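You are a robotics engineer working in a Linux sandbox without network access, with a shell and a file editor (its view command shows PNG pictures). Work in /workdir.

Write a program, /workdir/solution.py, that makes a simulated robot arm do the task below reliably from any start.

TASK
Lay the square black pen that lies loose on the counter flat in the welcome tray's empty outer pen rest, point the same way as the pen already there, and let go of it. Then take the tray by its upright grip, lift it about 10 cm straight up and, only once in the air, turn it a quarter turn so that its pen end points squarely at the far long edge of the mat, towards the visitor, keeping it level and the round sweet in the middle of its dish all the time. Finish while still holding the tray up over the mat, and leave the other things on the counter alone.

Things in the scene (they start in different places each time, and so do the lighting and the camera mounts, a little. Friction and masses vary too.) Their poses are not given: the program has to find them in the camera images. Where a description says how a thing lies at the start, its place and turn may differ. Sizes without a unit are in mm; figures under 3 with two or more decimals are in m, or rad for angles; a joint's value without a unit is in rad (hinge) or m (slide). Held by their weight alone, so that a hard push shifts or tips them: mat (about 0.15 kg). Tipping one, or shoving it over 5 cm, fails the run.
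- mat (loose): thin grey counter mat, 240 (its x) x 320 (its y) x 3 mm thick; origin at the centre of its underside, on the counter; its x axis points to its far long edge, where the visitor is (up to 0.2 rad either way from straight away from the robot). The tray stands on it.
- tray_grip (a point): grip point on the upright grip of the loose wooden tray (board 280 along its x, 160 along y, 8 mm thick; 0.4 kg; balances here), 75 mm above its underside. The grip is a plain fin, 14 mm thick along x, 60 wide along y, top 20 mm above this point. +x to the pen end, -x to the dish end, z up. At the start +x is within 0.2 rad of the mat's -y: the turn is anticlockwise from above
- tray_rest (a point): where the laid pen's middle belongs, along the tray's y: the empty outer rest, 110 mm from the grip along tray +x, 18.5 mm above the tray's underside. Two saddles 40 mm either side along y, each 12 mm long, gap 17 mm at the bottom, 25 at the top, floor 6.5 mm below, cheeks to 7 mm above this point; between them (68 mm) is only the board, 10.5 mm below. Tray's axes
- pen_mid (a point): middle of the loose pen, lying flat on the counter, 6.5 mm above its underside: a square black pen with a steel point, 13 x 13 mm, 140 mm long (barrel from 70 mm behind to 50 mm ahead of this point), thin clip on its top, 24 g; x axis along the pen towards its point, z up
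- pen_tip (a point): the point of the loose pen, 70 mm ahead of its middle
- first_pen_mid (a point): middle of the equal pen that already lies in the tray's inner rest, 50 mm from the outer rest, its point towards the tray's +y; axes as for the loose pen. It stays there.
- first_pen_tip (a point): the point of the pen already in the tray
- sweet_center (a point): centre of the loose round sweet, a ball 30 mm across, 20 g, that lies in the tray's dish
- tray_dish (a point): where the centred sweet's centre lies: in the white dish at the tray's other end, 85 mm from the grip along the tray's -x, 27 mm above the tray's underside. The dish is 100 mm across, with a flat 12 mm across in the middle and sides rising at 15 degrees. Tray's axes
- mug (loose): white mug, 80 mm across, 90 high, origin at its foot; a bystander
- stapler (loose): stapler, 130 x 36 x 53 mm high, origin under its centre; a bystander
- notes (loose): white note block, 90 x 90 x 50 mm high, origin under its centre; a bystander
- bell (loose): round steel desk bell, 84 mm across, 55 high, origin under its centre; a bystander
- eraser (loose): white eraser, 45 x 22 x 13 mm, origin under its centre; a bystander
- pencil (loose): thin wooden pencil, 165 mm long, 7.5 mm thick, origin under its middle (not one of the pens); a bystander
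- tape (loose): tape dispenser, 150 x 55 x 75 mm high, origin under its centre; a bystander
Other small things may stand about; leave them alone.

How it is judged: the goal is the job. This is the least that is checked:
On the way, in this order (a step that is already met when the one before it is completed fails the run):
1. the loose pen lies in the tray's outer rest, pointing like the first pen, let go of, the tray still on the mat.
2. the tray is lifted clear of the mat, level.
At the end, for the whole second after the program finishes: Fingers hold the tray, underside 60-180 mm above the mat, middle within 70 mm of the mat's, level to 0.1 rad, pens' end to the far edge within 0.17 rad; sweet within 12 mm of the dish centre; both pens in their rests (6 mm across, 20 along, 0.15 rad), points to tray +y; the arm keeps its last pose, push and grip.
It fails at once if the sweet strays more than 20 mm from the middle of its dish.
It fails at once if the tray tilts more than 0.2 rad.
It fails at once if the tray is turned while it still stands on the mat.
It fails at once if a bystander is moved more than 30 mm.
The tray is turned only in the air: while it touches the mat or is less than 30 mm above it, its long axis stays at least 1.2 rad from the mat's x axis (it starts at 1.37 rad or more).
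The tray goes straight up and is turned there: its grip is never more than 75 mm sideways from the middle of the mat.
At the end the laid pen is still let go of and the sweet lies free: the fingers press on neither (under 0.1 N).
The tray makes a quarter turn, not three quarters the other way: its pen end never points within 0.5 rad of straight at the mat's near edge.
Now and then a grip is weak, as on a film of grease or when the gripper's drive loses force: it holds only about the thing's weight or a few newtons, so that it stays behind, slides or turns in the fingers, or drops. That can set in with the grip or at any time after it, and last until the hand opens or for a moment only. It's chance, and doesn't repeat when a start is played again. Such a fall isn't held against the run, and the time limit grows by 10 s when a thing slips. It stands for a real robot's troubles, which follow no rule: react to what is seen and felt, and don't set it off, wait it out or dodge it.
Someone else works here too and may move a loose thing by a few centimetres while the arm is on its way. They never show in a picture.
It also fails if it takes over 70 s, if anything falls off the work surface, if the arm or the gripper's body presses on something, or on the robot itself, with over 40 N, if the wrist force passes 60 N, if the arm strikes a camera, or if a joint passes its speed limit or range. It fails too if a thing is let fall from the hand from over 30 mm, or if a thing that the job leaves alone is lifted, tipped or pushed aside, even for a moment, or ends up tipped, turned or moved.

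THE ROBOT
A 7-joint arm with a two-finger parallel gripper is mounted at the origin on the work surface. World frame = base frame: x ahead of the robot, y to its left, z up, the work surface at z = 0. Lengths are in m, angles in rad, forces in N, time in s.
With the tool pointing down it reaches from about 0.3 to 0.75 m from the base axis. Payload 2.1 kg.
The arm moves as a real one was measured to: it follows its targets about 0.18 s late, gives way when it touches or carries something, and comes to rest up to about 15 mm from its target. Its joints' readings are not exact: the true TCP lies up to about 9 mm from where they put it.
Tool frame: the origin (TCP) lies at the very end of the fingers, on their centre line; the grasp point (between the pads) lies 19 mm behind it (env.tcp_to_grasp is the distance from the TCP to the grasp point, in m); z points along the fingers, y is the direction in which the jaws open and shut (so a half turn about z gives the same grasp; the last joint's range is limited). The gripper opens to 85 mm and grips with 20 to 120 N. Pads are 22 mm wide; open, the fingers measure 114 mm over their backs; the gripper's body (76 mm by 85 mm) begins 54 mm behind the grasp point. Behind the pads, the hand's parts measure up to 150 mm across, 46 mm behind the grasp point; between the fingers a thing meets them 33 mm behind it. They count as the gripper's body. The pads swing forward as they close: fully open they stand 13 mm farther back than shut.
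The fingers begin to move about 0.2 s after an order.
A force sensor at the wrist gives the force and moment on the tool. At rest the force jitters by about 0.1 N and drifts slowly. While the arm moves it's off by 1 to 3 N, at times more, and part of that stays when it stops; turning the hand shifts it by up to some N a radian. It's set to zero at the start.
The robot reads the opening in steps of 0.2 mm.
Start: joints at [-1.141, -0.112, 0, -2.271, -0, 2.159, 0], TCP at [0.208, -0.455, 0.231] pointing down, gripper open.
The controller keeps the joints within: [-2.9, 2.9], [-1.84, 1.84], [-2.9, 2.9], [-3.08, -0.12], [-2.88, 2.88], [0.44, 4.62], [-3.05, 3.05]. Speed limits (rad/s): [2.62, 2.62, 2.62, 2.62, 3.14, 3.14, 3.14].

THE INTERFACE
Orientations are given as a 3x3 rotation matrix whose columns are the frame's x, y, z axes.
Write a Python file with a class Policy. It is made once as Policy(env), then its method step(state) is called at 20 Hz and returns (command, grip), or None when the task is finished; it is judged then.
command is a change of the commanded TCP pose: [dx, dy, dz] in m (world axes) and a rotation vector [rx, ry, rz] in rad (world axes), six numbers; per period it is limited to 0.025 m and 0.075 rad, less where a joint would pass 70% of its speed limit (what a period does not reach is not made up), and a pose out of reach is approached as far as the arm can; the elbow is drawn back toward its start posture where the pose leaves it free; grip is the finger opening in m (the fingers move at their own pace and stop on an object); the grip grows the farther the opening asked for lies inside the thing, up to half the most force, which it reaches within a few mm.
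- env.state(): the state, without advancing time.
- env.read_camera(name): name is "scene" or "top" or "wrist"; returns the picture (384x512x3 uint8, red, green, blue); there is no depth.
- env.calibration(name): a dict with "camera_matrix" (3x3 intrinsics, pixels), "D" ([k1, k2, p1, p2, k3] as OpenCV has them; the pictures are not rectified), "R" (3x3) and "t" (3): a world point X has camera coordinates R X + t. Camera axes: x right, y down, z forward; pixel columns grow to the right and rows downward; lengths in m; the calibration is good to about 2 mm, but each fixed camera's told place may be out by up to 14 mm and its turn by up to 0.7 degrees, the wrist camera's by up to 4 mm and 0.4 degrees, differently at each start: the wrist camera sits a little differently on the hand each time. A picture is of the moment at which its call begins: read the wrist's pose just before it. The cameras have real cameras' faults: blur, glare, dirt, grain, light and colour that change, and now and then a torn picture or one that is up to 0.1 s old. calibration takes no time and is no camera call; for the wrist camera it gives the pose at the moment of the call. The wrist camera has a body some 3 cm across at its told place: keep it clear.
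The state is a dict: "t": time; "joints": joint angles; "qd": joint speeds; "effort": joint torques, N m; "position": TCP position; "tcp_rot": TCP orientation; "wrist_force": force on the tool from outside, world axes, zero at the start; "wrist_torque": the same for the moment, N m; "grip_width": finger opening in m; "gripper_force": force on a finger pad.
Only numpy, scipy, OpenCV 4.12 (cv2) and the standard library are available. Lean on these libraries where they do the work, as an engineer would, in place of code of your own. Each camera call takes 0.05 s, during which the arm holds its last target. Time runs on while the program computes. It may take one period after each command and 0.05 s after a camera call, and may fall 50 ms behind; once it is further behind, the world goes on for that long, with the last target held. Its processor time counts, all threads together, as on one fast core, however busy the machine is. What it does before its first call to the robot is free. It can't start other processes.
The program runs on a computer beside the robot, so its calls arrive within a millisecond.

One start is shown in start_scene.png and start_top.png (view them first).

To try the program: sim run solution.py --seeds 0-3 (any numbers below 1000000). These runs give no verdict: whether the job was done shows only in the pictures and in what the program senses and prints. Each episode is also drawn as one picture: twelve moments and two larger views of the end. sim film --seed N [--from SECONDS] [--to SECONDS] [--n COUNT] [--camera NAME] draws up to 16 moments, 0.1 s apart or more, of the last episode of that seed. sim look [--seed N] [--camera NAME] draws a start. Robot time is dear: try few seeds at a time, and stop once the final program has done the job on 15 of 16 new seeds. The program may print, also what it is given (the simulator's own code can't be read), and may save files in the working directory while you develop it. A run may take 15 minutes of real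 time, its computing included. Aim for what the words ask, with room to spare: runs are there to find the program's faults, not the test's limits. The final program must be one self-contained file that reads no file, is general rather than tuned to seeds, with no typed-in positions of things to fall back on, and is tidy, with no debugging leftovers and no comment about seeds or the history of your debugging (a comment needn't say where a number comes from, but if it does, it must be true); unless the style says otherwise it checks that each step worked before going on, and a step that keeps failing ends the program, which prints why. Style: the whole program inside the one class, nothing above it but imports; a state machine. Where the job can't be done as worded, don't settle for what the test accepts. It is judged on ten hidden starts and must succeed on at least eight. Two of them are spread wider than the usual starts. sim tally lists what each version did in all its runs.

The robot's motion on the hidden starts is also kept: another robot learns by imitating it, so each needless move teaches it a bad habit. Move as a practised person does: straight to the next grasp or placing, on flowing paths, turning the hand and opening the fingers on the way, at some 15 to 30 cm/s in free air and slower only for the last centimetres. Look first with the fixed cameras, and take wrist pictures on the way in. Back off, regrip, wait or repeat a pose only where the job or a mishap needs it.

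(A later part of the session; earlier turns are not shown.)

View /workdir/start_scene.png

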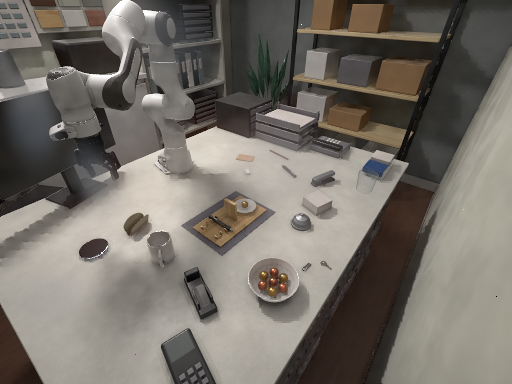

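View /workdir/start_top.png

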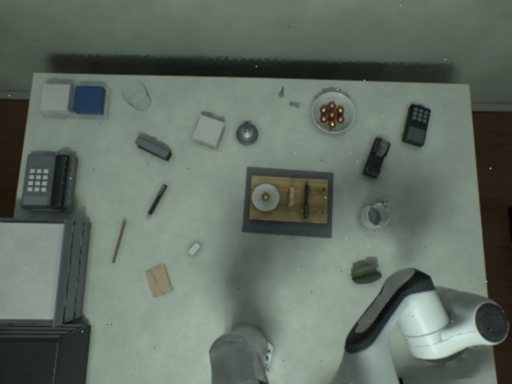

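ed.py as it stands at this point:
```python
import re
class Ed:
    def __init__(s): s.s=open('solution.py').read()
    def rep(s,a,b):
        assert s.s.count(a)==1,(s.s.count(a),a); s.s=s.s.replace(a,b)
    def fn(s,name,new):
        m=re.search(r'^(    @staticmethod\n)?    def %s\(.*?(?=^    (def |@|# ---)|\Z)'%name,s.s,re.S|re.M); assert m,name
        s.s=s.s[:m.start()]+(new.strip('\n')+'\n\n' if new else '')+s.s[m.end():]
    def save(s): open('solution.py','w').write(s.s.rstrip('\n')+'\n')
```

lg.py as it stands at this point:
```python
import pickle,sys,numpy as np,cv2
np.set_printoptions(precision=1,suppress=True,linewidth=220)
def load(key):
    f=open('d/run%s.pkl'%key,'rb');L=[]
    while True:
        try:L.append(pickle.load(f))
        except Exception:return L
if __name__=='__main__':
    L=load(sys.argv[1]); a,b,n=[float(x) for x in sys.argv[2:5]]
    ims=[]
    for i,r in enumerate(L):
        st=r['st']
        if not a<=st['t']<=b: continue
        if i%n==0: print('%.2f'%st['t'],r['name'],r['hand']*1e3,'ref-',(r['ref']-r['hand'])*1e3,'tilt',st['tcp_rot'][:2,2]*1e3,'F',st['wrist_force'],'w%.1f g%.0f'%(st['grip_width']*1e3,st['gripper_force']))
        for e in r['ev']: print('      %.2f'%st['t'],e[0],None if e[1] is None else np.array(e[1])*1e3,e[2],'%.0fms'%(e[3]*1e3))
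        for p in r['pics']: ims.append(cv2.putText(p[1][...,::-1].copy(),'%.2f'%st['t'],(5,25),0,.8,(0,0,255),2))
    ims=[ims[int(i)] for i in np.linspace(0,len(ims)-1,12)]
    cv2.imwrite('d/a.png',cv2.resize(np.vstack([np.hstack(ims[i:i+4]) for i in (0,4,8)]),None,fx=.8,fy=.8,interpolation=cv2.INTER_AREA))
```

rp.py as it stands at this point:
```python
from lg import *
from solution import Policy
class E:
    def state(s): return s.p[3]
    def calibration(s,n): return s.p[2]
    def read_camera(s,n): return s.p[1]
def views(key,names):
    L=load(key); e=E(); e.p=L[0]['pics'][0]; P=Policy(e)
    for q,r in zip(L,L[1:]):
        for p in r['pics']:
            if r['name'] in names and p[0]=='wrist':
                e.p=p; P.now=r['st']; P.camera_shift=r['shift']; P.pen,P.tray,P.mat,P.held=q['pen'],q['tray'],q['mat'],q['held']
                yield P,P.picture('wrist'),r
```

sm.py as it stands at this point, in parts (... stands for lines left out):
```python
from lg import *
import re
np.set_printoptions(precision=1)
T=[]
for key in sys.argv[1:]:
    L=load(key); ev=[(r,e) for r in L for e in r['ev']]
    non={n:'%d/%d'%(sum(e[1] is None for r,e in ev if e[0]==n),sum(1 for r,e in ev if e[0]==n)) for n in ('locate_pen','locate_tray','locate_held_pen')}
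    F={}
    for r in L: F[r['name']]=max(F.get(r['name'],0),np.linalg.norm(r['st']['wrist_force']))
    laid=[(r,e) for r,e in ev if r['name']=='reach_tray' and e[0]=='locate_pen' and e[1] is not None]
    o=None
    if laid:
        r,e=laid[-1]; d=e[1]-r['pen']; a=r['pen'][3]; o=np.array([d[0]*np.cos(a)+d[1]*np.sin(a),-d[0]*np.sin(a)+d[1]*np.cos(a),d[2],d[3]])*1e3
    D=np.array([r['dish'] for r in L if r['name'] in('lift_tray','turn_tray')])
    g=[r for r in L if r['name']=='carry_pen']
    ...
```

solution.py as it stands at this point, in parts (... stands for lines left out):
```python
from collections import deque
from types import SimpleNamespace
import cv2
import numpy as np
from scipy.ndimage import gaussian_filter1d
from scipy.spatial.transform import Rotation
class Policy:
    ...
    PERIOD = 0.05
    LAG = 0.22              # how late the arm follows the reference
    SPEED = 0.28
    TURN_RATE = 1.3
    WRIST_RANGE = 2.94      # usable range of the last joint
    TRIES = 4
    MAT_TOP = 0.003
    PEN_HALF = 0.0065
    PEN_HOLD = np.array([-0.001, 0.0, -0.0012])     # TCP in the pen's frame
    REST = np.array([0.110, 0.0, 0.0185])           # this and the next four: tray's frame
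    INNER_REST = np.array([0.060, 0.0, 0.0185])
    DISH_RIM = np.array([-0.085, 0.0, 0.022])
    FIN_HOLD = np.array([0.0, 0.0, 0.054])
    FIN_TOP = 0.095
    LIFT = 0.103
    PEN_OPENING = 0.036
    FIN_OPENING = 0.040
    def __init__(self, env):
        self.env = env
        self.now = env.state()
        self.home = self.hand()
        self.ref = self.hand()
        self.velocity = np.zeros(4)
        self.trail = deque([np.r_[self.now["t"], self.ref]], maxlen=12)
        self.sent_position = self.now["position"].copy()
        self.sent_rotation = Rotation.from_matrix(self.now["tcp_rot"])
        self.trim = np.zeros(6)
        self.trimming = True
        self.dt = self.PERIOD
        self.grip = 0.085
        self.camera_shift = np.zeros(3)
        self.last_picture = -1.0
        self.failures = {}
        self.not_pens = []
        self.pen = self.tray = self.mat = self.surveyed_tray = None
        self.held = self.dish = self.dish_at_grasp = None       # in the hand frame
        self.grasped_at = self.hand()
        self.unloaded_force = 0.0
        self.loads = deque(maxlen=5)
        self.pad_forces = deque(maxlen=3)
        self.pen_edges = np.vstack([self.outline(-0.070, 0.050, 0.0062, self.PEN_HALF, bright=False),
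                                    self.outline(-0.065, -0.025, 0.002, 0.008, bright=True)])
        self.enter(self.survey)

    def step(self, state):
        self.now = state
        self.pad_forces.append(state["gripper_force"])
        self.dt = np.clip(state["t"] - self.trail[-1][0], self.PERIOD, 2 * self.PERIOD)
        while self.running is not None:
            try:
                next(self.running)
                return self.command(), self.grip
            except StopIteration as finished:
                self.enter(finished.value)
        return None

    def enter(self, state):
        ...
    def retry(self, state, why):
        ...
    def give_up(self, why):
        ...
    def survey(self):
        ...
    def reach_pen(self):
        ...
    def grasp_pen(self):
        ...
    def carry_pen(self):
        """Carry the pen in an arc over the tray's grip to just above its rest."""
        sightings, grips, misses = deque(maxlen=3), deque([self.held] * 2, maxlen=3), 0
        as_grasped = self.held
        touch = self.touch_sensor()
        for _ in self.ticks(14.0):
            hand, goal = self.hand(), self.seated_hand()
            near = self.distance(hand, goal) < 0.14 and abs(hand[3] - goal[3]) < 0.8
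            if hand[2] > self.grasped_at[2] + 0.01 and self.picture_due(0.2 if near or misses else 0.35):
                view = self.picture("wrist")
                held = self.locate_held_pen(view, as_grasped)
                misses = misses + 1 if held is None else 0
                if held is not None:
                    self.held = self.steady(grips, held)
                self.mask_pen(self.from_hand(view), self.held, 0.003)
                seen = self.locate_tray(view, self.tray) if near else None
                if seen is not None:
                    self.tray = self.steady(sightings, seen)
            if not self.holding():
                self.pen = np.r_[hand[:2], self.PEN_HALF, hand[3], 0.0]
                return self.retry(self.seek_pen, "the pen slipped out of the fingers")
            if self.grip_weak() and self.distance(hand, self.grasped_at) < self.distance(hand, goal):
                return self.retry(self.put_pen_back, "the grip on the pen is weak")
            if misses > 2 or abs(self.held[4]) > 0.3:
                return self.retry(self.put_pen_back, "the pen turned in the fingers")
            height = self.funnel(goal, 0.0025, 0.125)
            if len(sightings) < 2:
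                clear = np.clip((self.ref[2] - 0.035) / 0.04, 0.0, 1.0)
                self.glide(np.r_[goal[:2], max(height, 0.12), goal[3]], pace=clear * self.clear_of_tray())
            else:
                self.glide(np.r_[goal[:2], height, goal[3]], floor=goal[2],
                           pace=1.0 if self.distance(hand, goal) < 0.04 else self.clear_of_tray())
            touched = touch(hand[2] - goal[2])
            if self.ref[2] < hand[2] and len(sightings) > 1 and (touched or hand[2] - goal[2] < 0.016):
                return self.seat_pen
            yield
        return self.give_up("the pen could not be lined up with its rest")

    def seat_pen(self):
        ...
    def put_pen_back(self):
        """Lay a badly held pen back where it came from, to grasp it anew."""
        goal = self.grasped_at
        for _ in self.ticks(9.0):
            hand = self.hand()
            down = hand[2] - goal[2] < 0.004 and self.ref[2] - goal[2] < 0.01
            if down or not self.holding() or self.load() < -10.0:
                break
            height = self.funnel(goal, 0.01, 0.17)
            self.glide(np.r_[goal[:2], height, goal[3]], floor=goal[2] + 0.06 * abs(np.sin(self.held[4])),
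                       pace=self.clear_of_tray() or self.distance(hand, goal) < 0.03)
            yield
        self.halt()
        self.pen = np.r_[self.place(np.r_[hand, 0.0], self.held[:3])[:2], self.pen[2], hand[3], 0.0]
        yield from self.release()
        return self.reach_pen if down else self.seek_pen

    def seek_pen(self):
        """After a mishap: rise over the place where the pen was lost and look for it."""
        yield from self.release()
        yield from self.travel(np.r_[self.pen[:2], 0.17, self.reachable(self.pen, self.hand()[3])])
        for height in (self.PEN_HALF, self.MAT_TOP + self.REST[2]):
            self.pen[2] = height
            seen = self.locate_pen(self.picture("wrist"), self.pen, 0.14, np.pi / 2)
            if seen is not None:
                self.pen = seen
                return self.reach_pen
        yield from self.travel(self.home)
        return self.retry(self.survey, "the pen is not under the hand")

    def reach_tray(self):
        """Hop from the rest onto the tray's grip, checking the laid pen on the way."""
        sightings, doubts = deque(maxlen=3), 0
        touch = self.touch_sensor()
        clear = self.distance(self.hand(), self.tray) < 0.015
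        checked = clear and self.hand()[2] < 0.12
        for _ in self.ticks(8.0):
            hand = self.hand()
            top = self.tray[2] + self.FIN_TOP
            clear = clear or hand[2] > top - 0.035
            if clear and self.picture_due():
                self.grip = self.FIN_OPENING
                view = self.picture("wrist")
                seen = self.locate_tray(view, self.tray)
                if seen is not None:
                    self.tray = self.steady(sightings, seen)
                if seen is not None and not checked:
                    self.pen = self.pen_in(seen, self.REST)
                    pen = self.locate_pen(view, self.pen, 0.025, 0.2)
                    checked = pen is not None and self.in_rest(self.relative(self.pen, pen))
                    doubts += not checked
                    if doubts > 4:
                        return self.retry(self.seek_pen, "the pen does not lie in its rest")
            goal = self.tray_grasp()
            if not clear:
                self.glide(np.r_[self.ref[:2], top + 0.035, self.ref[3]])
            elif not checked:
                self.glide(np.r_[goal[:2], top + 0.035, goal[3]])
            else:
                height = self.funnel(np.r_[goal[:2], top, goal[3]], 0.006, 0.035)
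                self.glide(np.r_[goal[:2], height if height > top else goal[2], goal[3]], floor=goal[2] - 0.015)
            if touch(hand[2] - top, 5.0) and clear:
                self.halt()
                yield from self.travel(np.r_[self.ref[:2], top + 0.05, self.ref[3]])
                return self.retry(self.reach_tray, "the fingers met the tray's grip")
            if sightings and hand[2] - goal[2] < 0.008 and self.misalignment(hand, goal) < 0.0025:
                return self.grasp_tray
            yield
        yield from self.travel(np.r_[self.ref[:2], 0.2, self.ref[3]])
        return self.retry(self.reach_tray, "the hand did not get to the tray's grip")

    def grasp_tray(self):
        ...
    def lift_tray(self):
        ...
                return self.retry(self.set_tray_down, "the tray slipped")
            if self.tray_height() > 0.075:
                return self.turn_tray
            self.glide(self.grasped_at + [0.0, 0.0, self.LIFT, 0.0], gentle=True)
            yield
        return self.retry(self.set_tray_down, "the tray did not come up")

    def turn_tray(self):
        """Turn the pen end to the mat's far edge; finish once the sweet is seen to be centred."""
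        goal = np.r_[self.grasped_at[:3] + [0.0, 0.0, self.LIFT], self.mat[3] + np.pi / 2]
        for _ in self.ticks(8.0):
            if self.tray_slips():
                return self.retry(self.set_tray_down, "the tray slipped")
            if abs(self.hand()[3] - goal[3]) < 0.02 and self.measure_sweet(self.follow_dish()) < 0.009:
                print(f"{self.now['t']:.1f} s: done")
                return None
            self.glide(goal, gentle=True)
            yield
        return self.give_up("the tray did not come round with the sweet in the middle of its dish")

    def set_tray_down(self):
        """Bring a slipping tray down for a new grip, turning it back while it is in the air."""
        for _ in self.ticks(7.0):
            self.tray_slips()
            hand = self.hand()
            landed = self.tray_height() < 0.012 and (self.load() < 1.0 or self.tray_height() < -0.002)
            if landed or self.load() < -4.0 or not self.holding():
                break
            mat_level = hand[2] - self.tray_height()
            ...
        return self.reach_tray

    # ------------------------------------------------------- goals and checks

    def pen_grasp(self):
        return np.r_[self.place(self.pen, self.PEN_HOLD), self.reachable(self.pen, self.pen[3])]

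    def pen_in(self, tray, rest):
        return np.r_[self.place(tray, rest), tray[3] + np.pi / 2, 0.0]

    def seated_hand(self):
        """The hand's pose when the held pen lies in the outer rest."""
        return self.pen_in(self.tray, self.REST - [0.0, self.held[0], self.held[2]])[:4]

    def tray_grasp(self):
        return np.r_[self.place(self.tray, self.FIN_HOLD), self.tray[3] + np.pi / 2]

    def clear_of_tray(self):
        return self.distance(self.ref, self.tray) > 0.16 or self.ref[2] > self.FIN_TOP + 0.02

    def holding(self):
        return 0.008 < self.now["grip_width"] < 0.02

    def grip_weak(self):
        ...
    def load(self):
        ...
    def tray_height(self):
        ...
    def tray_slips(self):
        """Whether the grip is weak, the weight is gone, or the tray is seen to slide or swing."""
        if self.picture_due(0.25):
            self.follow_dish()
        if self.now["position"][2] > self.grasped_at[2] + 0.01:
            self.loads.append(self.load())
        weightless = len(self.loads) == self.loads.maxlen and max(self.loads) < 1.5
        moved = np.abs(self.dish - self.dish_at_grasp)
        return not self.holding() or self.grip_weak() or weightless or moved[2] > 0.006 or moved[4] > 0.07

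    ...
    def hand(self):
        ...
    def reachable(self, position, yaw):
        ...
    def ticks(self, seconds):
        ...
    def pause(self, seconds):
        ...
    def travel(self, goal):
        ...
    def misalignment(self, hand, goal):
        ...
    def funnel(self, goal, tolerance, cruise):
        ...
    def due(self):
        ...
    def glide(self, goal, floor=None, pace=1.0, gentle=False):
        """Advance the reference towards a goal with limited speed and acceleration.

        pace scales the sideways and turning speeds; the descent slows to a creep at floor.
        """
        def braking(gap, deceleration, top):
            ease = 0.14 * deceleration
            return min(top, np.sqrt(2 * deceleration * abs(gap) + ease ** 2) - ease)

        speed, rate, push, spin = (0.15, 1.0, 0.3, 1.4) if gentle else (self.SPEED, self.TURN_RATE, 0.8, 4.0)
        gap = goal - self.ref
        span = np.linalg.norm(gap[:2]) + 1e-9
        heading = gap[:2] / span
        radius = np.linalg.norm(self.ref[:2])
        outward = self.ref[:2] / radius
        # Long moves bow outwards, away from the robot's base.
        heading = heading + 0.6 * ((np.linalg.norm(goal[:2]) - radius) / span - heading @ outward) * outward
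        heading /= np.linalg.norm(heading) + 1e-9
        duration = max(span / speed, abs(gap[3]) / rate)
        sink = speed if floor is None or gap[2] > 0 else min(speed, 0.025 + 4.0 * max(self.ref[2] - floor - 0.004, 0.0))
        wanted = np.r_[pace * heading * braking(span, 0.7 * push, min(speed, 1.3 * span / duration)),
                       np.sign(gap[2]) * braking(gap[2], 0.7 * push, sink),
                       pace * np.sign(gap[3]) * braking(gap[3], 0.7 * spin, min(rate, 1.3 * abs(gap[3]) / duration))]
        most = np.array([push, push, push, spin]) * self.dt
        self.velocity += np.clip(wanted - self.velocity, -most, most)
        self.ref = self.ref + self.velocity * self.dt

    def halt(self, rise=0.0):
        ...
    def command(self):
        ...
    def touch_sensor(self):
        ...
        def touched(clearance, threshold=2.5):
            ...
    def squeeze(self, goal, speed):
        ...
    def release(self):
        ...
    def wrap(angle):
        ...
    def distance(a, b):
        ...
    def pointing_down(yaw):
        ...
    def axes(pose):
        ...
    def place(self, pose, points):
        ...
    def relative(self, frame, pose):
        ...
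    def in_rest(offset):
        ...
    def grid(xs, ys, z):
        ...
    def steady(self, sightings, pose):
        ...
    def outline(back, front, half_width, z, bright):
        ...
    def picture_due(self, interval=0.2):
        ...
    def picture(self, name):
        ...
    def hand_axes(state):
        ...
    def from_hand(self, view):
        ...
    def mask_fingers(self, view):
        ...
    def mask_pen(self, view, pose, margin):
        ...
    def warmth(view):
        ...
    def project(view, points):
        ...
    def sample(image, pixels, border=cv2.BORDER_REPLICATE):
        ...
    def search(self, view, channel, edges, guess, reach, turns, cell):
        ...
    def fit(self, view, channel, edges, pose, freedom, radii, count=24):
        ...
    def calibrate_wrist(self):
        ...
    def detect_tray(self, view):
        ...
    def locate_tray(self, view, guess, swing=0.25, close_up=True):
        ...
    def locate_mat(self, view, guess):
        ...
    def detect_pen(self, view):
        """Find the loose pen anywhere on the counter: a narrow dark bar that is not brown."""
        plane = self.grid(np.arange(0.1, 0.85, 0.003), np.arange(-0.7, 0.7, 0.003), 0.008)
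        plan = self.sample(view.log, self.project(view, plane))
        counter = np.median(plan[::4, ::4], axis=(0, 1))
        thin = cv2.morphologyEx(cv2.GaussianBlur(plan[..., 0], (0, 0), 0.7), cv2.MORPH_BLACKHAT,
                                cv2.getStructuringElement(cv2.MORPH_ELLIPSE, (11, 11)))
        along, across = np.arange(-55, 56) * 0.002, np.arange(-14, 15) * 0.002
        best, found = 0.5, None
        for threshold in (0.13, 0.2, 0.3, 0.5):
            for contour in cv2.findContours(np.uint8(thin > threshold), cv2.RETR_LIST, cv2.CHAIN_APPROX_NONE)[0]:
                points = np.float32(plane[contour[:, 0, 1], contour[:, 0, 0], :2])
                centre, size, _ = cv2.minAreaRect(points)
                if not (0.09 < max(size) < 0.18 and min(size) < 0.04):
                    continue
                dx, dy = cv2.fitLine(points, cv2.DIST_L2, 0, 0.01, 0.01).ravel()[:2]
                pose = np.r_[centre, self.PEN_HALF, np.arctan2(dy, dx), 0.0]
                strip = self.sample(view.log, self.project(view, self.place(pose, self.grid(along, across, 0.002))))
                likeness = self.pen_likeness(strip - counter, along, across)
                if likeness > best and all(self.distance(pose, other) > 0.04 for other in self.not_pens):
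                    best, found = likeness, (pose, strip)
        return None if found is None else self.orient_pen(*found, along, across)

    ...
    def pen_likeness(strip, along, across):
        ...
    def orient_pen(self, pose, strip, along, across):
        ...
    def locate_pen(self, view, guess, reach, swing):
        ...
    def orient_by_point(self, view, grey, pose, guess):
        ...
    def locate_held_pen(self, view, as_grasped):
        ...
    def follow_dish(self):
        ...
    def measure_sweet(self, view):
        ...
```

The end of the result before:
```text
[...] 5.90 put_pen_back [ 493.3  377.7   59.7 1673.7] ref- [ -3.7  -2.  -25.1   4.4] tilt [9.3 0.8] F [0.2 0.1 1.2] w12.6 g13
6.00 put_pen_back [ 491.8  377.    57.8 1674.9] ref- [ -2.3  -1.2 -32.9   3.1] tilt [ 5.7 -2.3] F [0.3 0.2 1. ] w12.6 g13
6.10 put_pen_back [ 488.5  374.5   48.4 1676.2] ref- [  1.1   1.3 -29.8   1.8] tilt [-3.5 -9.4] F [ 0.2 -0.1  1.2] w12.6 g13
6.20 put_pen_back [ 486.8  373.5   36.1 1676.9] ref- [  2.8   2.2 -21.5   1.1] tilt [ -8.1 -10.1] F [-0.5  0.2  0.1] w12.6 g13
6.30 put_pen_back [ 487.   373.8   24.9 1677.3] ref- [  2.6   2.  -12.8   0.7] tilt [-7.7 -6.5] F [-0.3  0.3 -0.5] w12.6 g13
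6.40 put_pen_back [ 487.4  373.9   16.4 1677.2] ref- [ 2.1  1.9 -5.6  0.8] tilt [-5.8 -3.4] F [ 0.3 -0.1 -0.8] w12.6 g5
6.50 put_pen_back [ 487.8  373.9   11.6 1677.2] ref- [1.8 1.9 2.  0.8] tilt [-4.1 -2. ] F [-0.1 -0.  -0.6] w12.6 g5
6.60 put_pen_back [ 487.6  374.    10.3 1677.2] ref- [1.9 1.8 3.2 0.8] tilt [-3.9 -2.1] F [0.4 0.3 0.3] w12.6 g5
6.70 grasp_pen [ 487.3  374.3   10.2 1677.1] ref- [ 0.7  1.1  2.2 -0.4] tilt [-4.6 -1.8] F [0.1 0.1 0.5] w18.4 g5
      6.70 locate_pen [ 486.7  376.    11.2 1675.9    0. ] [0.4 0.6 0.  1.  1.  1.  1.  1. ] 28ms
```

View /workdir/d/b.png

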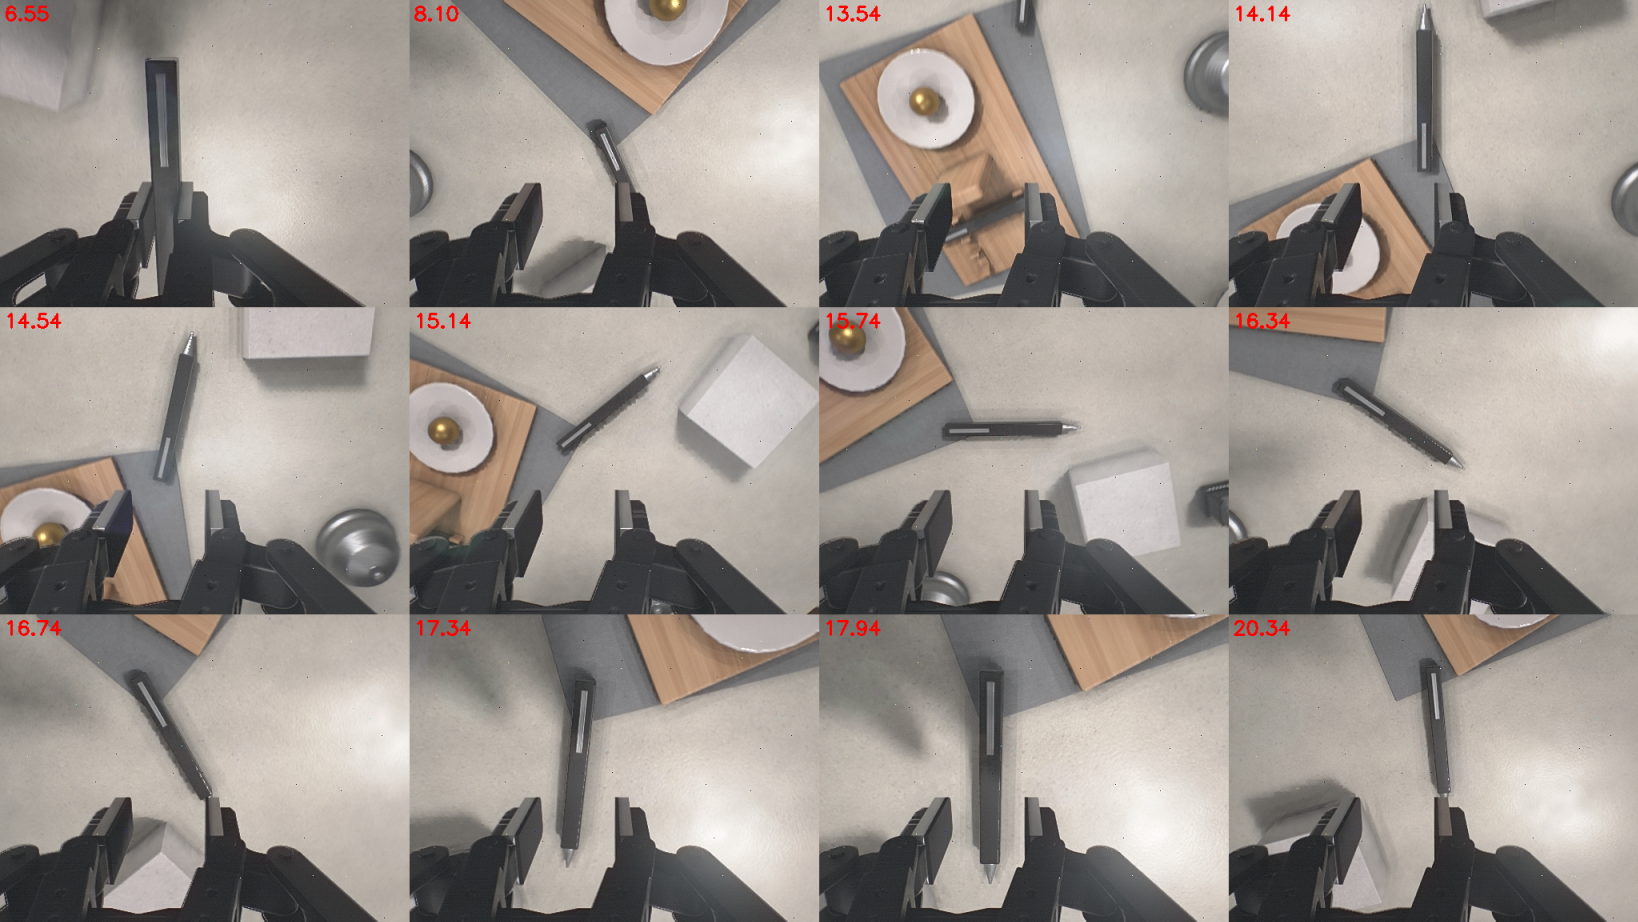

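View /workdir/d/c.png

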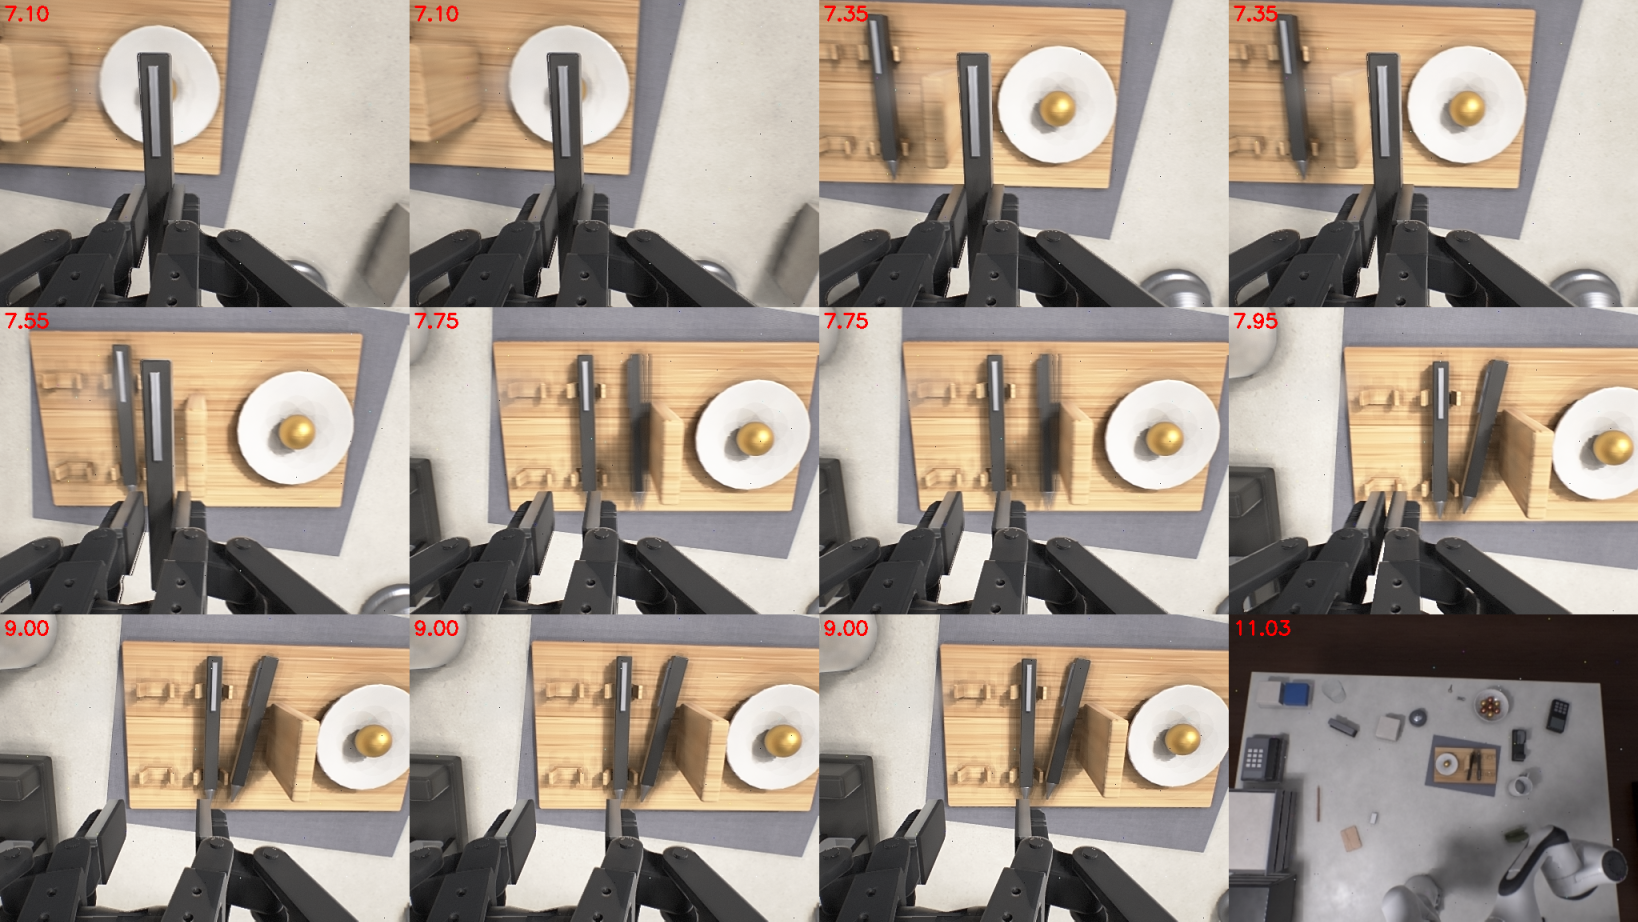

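```bash
cd /workdir; cat > e5.py <<'E'
from ed import Ed
e=Ed()
e.rep('''        self.pad_forces.append(state["gripper_force"])
''','''        self.pad_forces.append(state["gripper_force"])
        if self.holding() and state["gripper_force"] > 0.5:
            self.last_felt = self.hand()
''')
e.rep("self.grasped_at = self.hand()\n","self.grasped_at = self.last_felt = self.hand()\n")
e.rep("self.pen = np.r_[hand[:2], self.PEN_HALF, hand[3], 0.0]","self.pen = self.pen_below(self.last_felt)")
e.rep("self.pen = np.r_[self.place(np.r_[hand, 0.0], self.held[:3])[:2], self.pen[2], hand[3], 0.0]","self.pen = self.pen_below(hand if self.holding() else self.last_felt)")
e.rep('''    def pen_in(self''','''    def pen_below(self, hand):
        """Where the held pen comes to lie when the hand loses it at the given pose."""
        return np.r_[self.place(np.r_[hand, 0.0], self.held[:3])[:2], self.pen[2], hand[3], 0.0]

    def near_fin(self, pose, along, across):
        return bool(np.all(np.abs(self.relative(self.tray, pose)[:2]) < [along, across]))

    def pen_in(self''')
e.rep("        best, found = 0.5, None\n","        # A pen that has been dropped may be hidden, so a poor likeness will not do then.\n        best, found = 0.6 if self.held is None else 0.8, None\n")
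e.fn('seek_pen','''
    def seek_pen(self):
        """After a mishap: rise over the place where the pen was lost and look for it."""
        yield from self.release()
        yield from self.travel(np.r_[self.pen[:2], 0.19, self.reachable(self.pen, self.hand()[3])])
        for height in (self.PEN_HALF, self.MAT_TOP + self.REST[2]):
            self.pen[2] = height
            seen = self.locate_pen(self.picture("wrist"), self.pen, 0.14, np.pi / 2)
            if seen is not None:
                self.pen = seen
                if self.near_fin(seen, 0.055, 0.06):
                    return self.give_up("the pen lies so close to the tray's grip that the hand does not fit")
                return self.reach_pen
        yield from self.travel(self.home)
        return self.retry(self.survey, "the pen is not under the hand")
''')
e.fn('locate_pen','''
    def locate_pen(self, view, guess, reach, swing, other_rest=INNER_REST):
        """A pen's pose near a guess, ignoring the pen in other_rest; None if there is none."""
        view = SimpleNamespace(**{**vars(view), "usable": view.usable.copy()})
        if self.distance(guess, self.tray) < 0.3:
            self.mask_pen(view, self.pen_in(self.tray, other_rest), 0.005)
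        grey = view.log.mean(axis=2)
        turns = np.arange(-swing, swing + 0.01, 0.05)
        rough = self.search(view, grey, self.pen_edges, guess, reach, np.r_[turns, turns + np.pi], 0.002)
        for rise in (0.003, 0.0):
            pose, found = self.fit(view, grey, self.pen_edges, rough, [0.02, 0.02, rise, 0.2, 0], [5, 3, 2])
            # The height comes from the barrel's length, so it takes both ends to change it.
            highest = 0.035 if self.near_fin(pose, 0.16, 0.1) else 0.014
            if found[2:4].min() > 0.6 and -0.004 < pose[2] < highest:
                break
        sides, ends, clip = found[:2], found[2:4], found[4:]
        if clip[:2].min() > 0.6:
            return pose if sides.mean() > 0.4 and (ends[1] > 0.4 or clip.min() > 0.6) else None
        strip = self.grid(np.arange(-0.06, 0.01, 0.002), [-0.016, 0.0, 0.016], self.PEN_HALF)
        right, barrel, left = np.median(self.sample(grey, self.project(view, self.place(pose, strip))), axis=0)
        dark = min(left, right) - barrel > 0.15 and (left + right) / 2 - barrel > 0.45
        if not dark or sides.mean() < 0.45 or ends.max() < 0.4:
            return None
        return self.orient_by_point(view, grey, pose, guess)
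''')
e.rep('''                    doubts += not checked
''','''                    doubts += not checked
                    if self.dish is not None and self.first_pen_displaced(view):
                        return self.give_up("the tray's fall has shaken the first pen out of its rest")
''')
e.rep('''    def clear_of_tray(self):''','''    def first_pen_displaced(self, view):
        rest = self.pen_in(self.tray, self.INNER_REST)
        pen = self.locate_pen(view, rest, 0.03, 0.45, other_rest=self.REST)
        return pen is not None and abs(self.relative(rest, pen)[3]) > 0.15

    def clear_of_tray(self):''')
e.rep('''        return not self.holding() or self.grip_weak() or weightless or moved[2] > 0.006 or moved[4] > 0.07
''','''        slid = moved[2] > (0.013 if max(self.pad_forces) > 45.0 else 0.006)
        return not self.holding() or self.grip_weak() or weightless or slid or moved[4] > 0.07
''')
e.fn('turn_tray','''
    def turn_tray(self):
        """Turn the pen end to the mat's far edge; finish with the tray steady and the sweet centred."""
        goal = np.r_[self.grasped_at[:3] + [0.0, 0.0, self.LIFT], self.mat[3] + np.pi / 2]
        depths = deque(maxlen=10)
        for _ in self.ticks(8.0):
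            if self.tray_slips():
                return self.retry(self.set_tray_down, "the tray slipped")
            there = abs(self.hand()[3] - goal[3]) < 0.02 and self.measure_sweet(self.follow_dish()) < 0.009
            depths.append(self.dish[2])
            if there and np.ptp(depths) < 0.0015:
                print(f"{self.now['t']:.1f} s: done")
                return None
            self.glide(goal, gentle=True)
            yield
        return self.give_up("the tray did not come round with the sweet in the middle of its dish")
''')
e.rep("(0.15, 1.0, 0.3, 1.4)","(0.15, 1.0, 0.5, 1.4)")
e.rep("0.025 + 4.0 * max","0.02 + 4.0 * max")
e.save()
E
python3 e5.py; python3 mkdev.py; python3 - <<'E'
import re
s=open('fault_tail.py').read()
s=re.sub(r"PLAN=\{.*?\}\n","PLAN={'47730':('carry_pen',.8,'open',.1),'66760':('carry_pen',2.75,'open',.1),'38704':('carry_pen',.7,'open',.1),'56683':('carry_pen',1.1,'weak',0)}\n",s,flags=re.S)
open('fault_tail.py','w').write(s)
E
cat dev.py fault_tail.py > fault.py; sim run fault.py --seeds 9-12 | tee o.txt; python3 sm.py $(grep KEY o.txt | awk '{print $2}')
```

View /workdir/d/s.png

```text
seed 9: ran (14.57 s, 0.17 s of it while the program computed)
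  peaks (forces smoothed over 0.04 s; joint_speed as a share of its limit): {'wrist_N': 4.02, 'joint_speed': 0.25}; upsets: ['pen was moved 22 mm at 3.4 s']
  printed:
    KEY 47730
    7.1 s: the pen slipped out of the fingers; trying again
    11.9 s: the pen is not under the hand; trying again
    12.3 s: the fixed cameras do not show the pen; trying again
    12.6 s: the fixed cameras do not show the pen; trying again
    12.9 s: the fixed cameras do not show the pen; trying again
    13.3 s: giving up: the fixed cameras do not show the pen
    survey@0.0 reach_pen@0.0 grasp_pen@5.3 carry_pen@5.8 seek_pen@7.1 survey@11.9 survey@12.3 survey@12.6 survey@12.9 end@13.3
seed 10: ran (21.88 s, 0.08 s of it while the program computed)
  peaks (forces smoothed over 0.04 s; joint_speed as a share of its limit): {'wrist_N': 7.89, 'joint_speed': 0.37}
  printed:
    KEY 66760
    8.2 s: the pen slipped out of the fingers; trying again
    20.5 s: done
    survey@0.0 reach_pen@0.0 grasp_pen@4.5 carry_pen@5.0 seek_pen@8.2 reach_pen@9.5 grasp_pen@11.2 carry_pen@11.7 seat_pen@13.4 reach_tray@14.0 grasp_tray@16.2 lift_tray@16.9 turn_tray@17.9 end@20.5
seed 11: ran (23.21 s, 0.36 s of it while the program computed)
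  peaks (forces smoothed over 0.04 s; joint_speed as a share of its limit): {'wrist_N': 6.19, 'joint_speed': 0.38}
  printed:
    KEY 38704
    6.2 s: the pen slipped out of the fingers; trying again
    14.6 s: the pen does not lie in its rest; trying again
    18.4 s: the wrist camera does not show the pen; trying again
    20.7 s: the pen is not under the hand; trying again
    21.0 s: the fixed cameras do not show the pen; trying again
    21.3 s: the fixed cameras do not show the pen; trying again
    21.6 s: the fixed cameras do not show the pen; trying again
    21.9 s: giving up: the fixed cameras do not show the pen
    survey@0.0 reach_pen@0.0 grasp_pen@4.5 carry_pen@5.0 seek_pen@6.2 reach_pen@7.5 grasp_pen@9.2 carry_pen@9.7 seat_pen@12.7 reach_tray@13.3 seek_pen@14.6 reach_pen@15.5 seek_pen@18.4 survey@20.7 survey@21.0 survey@21.3 survey@21.6 end@21.9
seed 12: ran (23.1 s)
  peaks (forces smoothed over 0.04 s; joint_speed as a share of its limit): {'wrist_N': 6.43, 'joint_speed': 0.36}
  printed:
    KEY 56683
    6.5 s: the grip on the pen is weak; trying again
    21.8 s: done
    survey@0.0 reach_pen@0.0 grasp_pen@4.7 carry_pen@5.2 put_pen_back@6.5 reach_pen@9.6 grasp_pen@10.2 carry_pen@10.7 seat_pen@14.4 reach_tray@15.0 grasp_tray@17.1 lift_tray@17.9 turn_tray@18.9 end@21.8
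seed 9 drawn, picture: /workdir/pics/film_51_9.png
seed 10 drawn, picture: /workdir/pics/film_51_10.png
seed 11 drawn, picture: /workdir/pics/film_51_11.png
seed 12 drawn, picture: /workdir/pics/film_51_12.png
4 run
47730 ['2/14', '0/5', '0/3'] F grasp_p 3 carry_p 3 | laid None held [-0.1  1.5 76.7] dish   sweet [] q7 1.44
66760 ['0/18', '0/22', '1/18'] F reach_p 3 grasp_p 5 carry_p 4 seat_pe 23 lift_tr 6 turn_tr 6 end 5 | laid [ 1.7 -1.   0.4 11.7] held [ 0.1  0.2 47.7] dish -0.1 [ 0.7 20.7] sweet [2.8] q7 1.74
38704 ['25/42', '0/17', '0/14'] F grasp_p 8 carry_p 5 seat_pe 14 | laid None held [ 0.6 -0.3 31.5] dish   sweet [] q7 1.87
56683 ['1/13', '0/17', '0/16'] F grasp_p 4 carry_p 4 seat_pe 5 grasp_t 3 lift_tr 6 turn_tr 5 end 5 | laid [ 6.1  1.1  1.  -7.1] held [ 0.   0.8 91.5] dish -0.6 [ 0.7 15.3] sweet [2.8] q7 1.63
```

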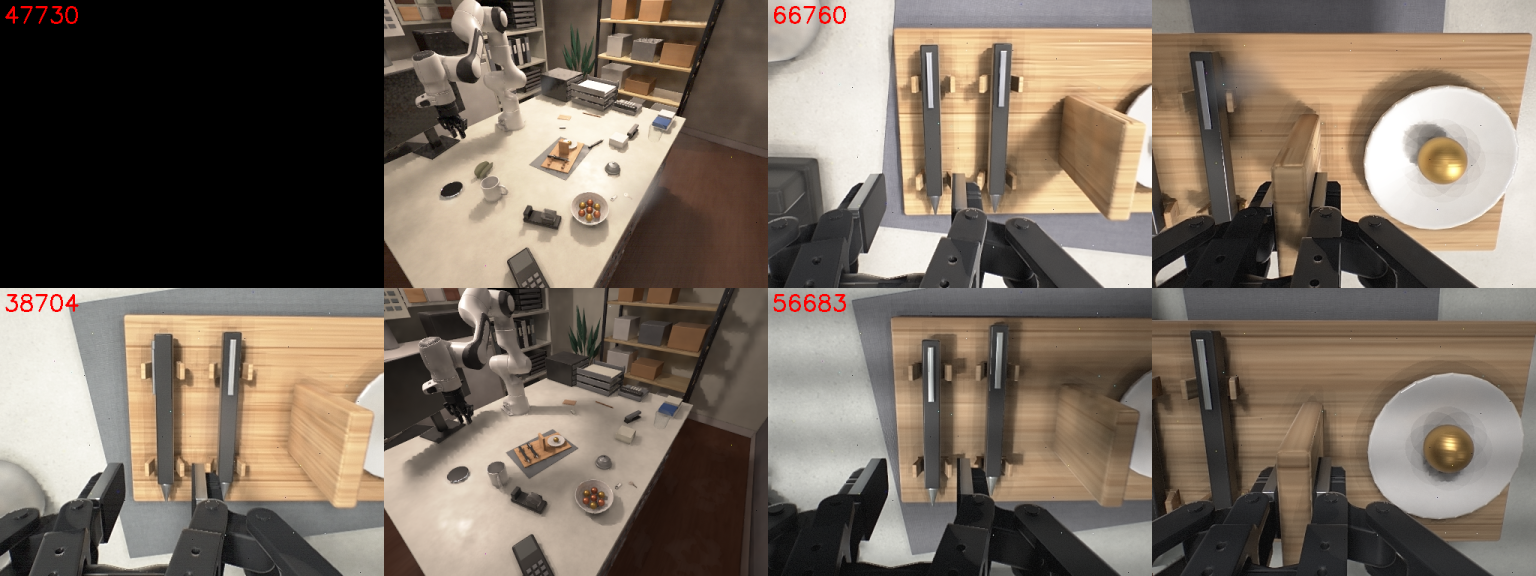

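```bash
cd /workdir; cp d/run47730.pkl d/runA.pkl; cp d/run38704.pkl d/runB.pkl; cp d/run66760.pkl d/runC.pkl; python3 lg.py C 13.1 13.8 1 | cut -c1-140; cat > t12.py <<'E'
from rp import *
out=[]
for key,names,a,b in (('A',['seek_pen'],0,99),('B',['seek_pen','reach_tray','reach_pen'],7,16),('C',['seek_pen'],0,99)):
    for P,v,r in views(key,names):
        t=r['st']['t']
        if not a<t<b: continue
        o=P.fit; last=[]
        def g(*a,**k): x=Policy.fit(P,*a,**k); last.append(x); return x
        P.fit=g
        if r['name']=='reach_tray': res=P.locate_pen(v,r['pen'],.025,.2)
        elif r['name']=='seek_pen': res=P.locate_pen(v,P.pen,.14,np.pi/2)
        else: res=P.locate_pen(v,P.pen,.06,.45)
        p,f=last[-1]
        strip = P.grid(np.arange(-0.06, 0.01, 0.002), [-0.016, 0.0, 0.016], P.PEN_HALF)
        s=np.median(P.sample(v.log.mean(2),P.project(v,P.place(p,strip))),axis=0)
        print(key,'%.1f'%t,r['name'],None if res is None else res*1e3,p*1e3,f,(s-s[1])[[0,2]].round(2).tolist())
        if r['name']!='reach_pen':
            im=r['pics'][0][1][...,::-1].copy()
            for e in P.pen_edges: cv2.polylines(im,[np.int32(P.project(v,P.place(p,e[:2])))],False,(0,0,255))
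            out.append(im)
out=(out+[out[0]*0]*12)[:12]
cv2.imwrite('d/a.png',np.vstack([np.hstack(out[i:i+4]) for i in (0,4,8)]))
E
python3 t12.py
```

View /workdir/d/a.png

```text
13.13 carry_pen [ 554.  -308.1   53.8    8.9] ref- [  3.8  -1.6 -16.    1.6] tilt [-6.5  8. ] F [ 0.1 -0.1 -0.7] w11.2 g60
      13.13 locate_held_pen [  0.1  -2.    0.2 -19.6  47.7] [1. 1. 1. 1. 1. 1. 1.] 11ms
      13.13 locate_tray [  557.   -198.9     2.2 -1560.8     0. ] [0.1 0.5 0.5 0. ] 20ms
13.23 carry_pen [ 556.7 -309.4   46.2    9.5] ref- [  1.1  -0.  -15.8   0.9] tilt [-3.1  4.4] F [ 0.5 -0.2 -0.4] w11.2 g60
13.28 carry_pen [ 557.5 -309.7   43.3    9.7] ref- [  0.4   0.3 -15.    0.6] tilt [-2.2  3.5] F [ 0.5 -0.3 -0.5] w11.2 g60
13.33 carry_pen [ 557.9 -309.7   40.5   10. ] ref- [ -0.1   0.3 -14.    0.3] tilt [-1.6  2.8] F [ 0.4 -0.4  0. ] w11.2 g60
      13.33 locate_held_pen [  0.1  -2.1   0.2 -19.4  47.5] [1. 1. 1. 1. 1. 1. 1.] 8ms
      13.33 locate_tray [  556.8  -198.5     2.2 -1561.1     0. ] [0.  0.5 0.5 0. ] 24ms
13.43 seat_pen [ 558.1 -309.6   34.6    9.8] ref- [ -0.3   0.7 -12.9   0.2] tilt [-1.   1.9] F [ 0.  -0.3 -0.2] w11.2 g60
13.48 seat_pen [ 557.9 -309.5   31.8    9.9] ref- [ -0.2   0.6 -11.1   0.1] tilt [-1.4  1.8] F [ 0.4 -0.5 -0.3] w11.2 g60
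13.53 seat_pen [ 557.9 -309.4   29.3    9.9] ref- [-0.1  0.5 -9.6  0.1] tilt [-1.7  1.6] F [ 0.2 -0.1  0. ] w11.2 g60
13.58 seat_pen [ 557.8 -309.2   26.8    9.9] ref- [-0.1  0.4 -8.1  0.2] tilt [-1.7  1.4] F [0.1 0.2 0.6] w11.2 g60
13.63 seat_pen [ 557.9 -308.6   24.4   10.6] ref- [-0.2 -0.2 -6.7 -0.5] tilt [-1.9  1.8] F [-0.   0.5  0.4] w11.2 g60
13.68 seat_pen [ 558.1 -307.9   22.3   11.1] ref- [-0.3 -0.9 -5.6 -1.1] tilt [-1.9  2.3] F [-0.1  0.5  0.1] w11.2 g60
13.73 seat_pen [ 558.4 -307.6   20.7   11.2] ref- [-0.6 -1.3  0.  -1.2] tilt [-1.4  2.2] F [-6.7  3.  22.1] w11.2 g63
13.78 seat_pen [ 558.7 -307.7   20.9   11.4] ref- [-0.9 -1.2 -0.2 -1.4] tilt [-0.7  1.5] F [-0.3  0.7  2.4] w11.2 g60
A 8.3 seek_pen None [ 605.8  143.6    6.3 1361.3    0. ] [0.4 0.9 1.  0.  1.  1.  1.  0. ] [0.23999999463558197, 0.18000000715255737]
A 8.3 seek_pen None [ 606.   143.7    6.3 1362.8    0. ] [0.7 0.9 1.  0.  1.  1.  1.  0. ] [0.33000001311302185, 0.27000001072883606]
B 7.5 reach_pen [ 497.3  111.1   10.6 -901.9    0. ] [ 497.3  111.1   10.6 -901.9    0. ] [1.  0.9 1.  1.  0.1 0.  0.  0. ] [0.8999999761581421, 0.46000000834465027]
B 7.7 reach_pen [ 497.7  111.8   10.7 -932.2    0. ] [ 497.7  111.8   10.7 -932.2    0. ] [0.6 0.3 0.5 1.  0.8 0.  0.  0. ] [0.8999999761581421, 0.5299999713897705]
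B 7.9 reach_pen [ 497.3  110.8   10.2 -897.8    0. ] [ 497.3  110.8   10.2 -897.8    0. ] [1. 1. 1. 1. 0. 0. 0. 0.] [0.8899999856948853, 0.44999998807907104]
B 8.1 reach_pen [ 496.9  109.2    7.6 -895.5    0. ] [ 496.9  109.2    7.6 -895.5    0. ] [1.  1.  1.  1.  0.1 0.  0.  0. ] [0.8999999761581421, 0.46000000834465027]
B 8.3 reach_pen None [ 496.7  109.6    7.  -930.2    0. ] [0.5 0.4 1.  1.  0.9 0.  0.  0.3] [0.9100000262260437, 0.6800000071525574]
B 8.5 reach_pen [ 495.1  109.5    7.6 -893.5    0. ] [ 495.1  109.5    7.6 -893.5    0. ] [1.  0.9 1.  1.  0.1 0.  0.  0. ] [0.9800000190734863, 0.5299999713897705]
B 8.7 reach_pen [ 494.5  109.8    7.5 -894.9    0. ] [ 494.5  109.8    7.5 -894.9    0. ] [1.  0.8 1.  1.  0.1 0.  0.  0. ] [1.0, 0.5299999713897705]
B 8.9 reach_pen [ 491.7  113.     7.6 5388.4    0. ] [ 479.2  128.6    7.6 2246.8    0. ] [0.8 0.8 0.5 0.  0.  0.  0.3 0. ] [0.47999998927116394, 0.9900000095367432]
B 9.1 reach_pen [ 493.7  110.2    7.6 5390.2    0. ] [ 493.7  110.2    7.6 5390.2    0. ] [0.8 0.9 0.  1.  0.1 0.  0.  0. ] [1.0, 0.550000011920929]
B 13.8 reach_tray None [ 397.3 -303.    20.9 -389.7    0. ] [0.3 0.3 1.  1.  0.8 0.  0.  0.3] [0.6200000047683716, 0.7400000095367432]
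B 14.0 reach_tray None [ 379.9 -292.9   22.  2799.5    0. ] [0.  0.5 1.  0.6 0.  1.  0.3 0. ] [0.7799999713897705, 0.6100000143051147]
B 14.2 reach_tray None [ 382.6 -288.    17.4 2834.6    0. ] [0.6 0.6 1.  1.  0.2 0.3 0.  0.7] [0.6499999761581421, -0.05999999865889549]
B 14.4 reach_tray None [ 387.5 -288.4   21.1 -405.6    0. ] [0.3 0.4 0.4 1.  0.2 0.5 0.  0. ] [0.17000000178813934, 0.800000011920929]
B 14.6 seek_pen None [ 383.8 -287.8   19.3 2825.5    0. ] [0.5 0.7 1.  0.9 0.6 0.4 0.  0. ] [0.8700000047683716, 0.11999999731779099]
B 15.5 reach_pen None [ 379.9 -294.3   22.9 2937.9    0. ] [0.3 0.5 1.  1.  0.5 0.3 0.  0. ] [0.6800000071525574, 0.4699999988079071]
B 15.5 reach_pen None [ 379.7 -294.5   22.9 2931.4    0. ] [0.2 0.5 1.  1.  0.6 0.3 0.  0. ] [0.6700000166893005, 0.4699999988079071]
B 15.8 reach_pen [ 399.3 -298.5   23.2 6071.7    0. ] [ 379.7 -294.3   23.2 2930.1    0. ] [0.4 0.6 1.  1.  0.5 0.3 0.  0. ] [0.6800000071525574, 0.49000000953674316]
C 8.2 seek_pen None [  354.    422.4     7.8 -1235.      0. ] [0. 0. 0. 0. 0. 0. 0. 0.] [0.0, 0.0]
```

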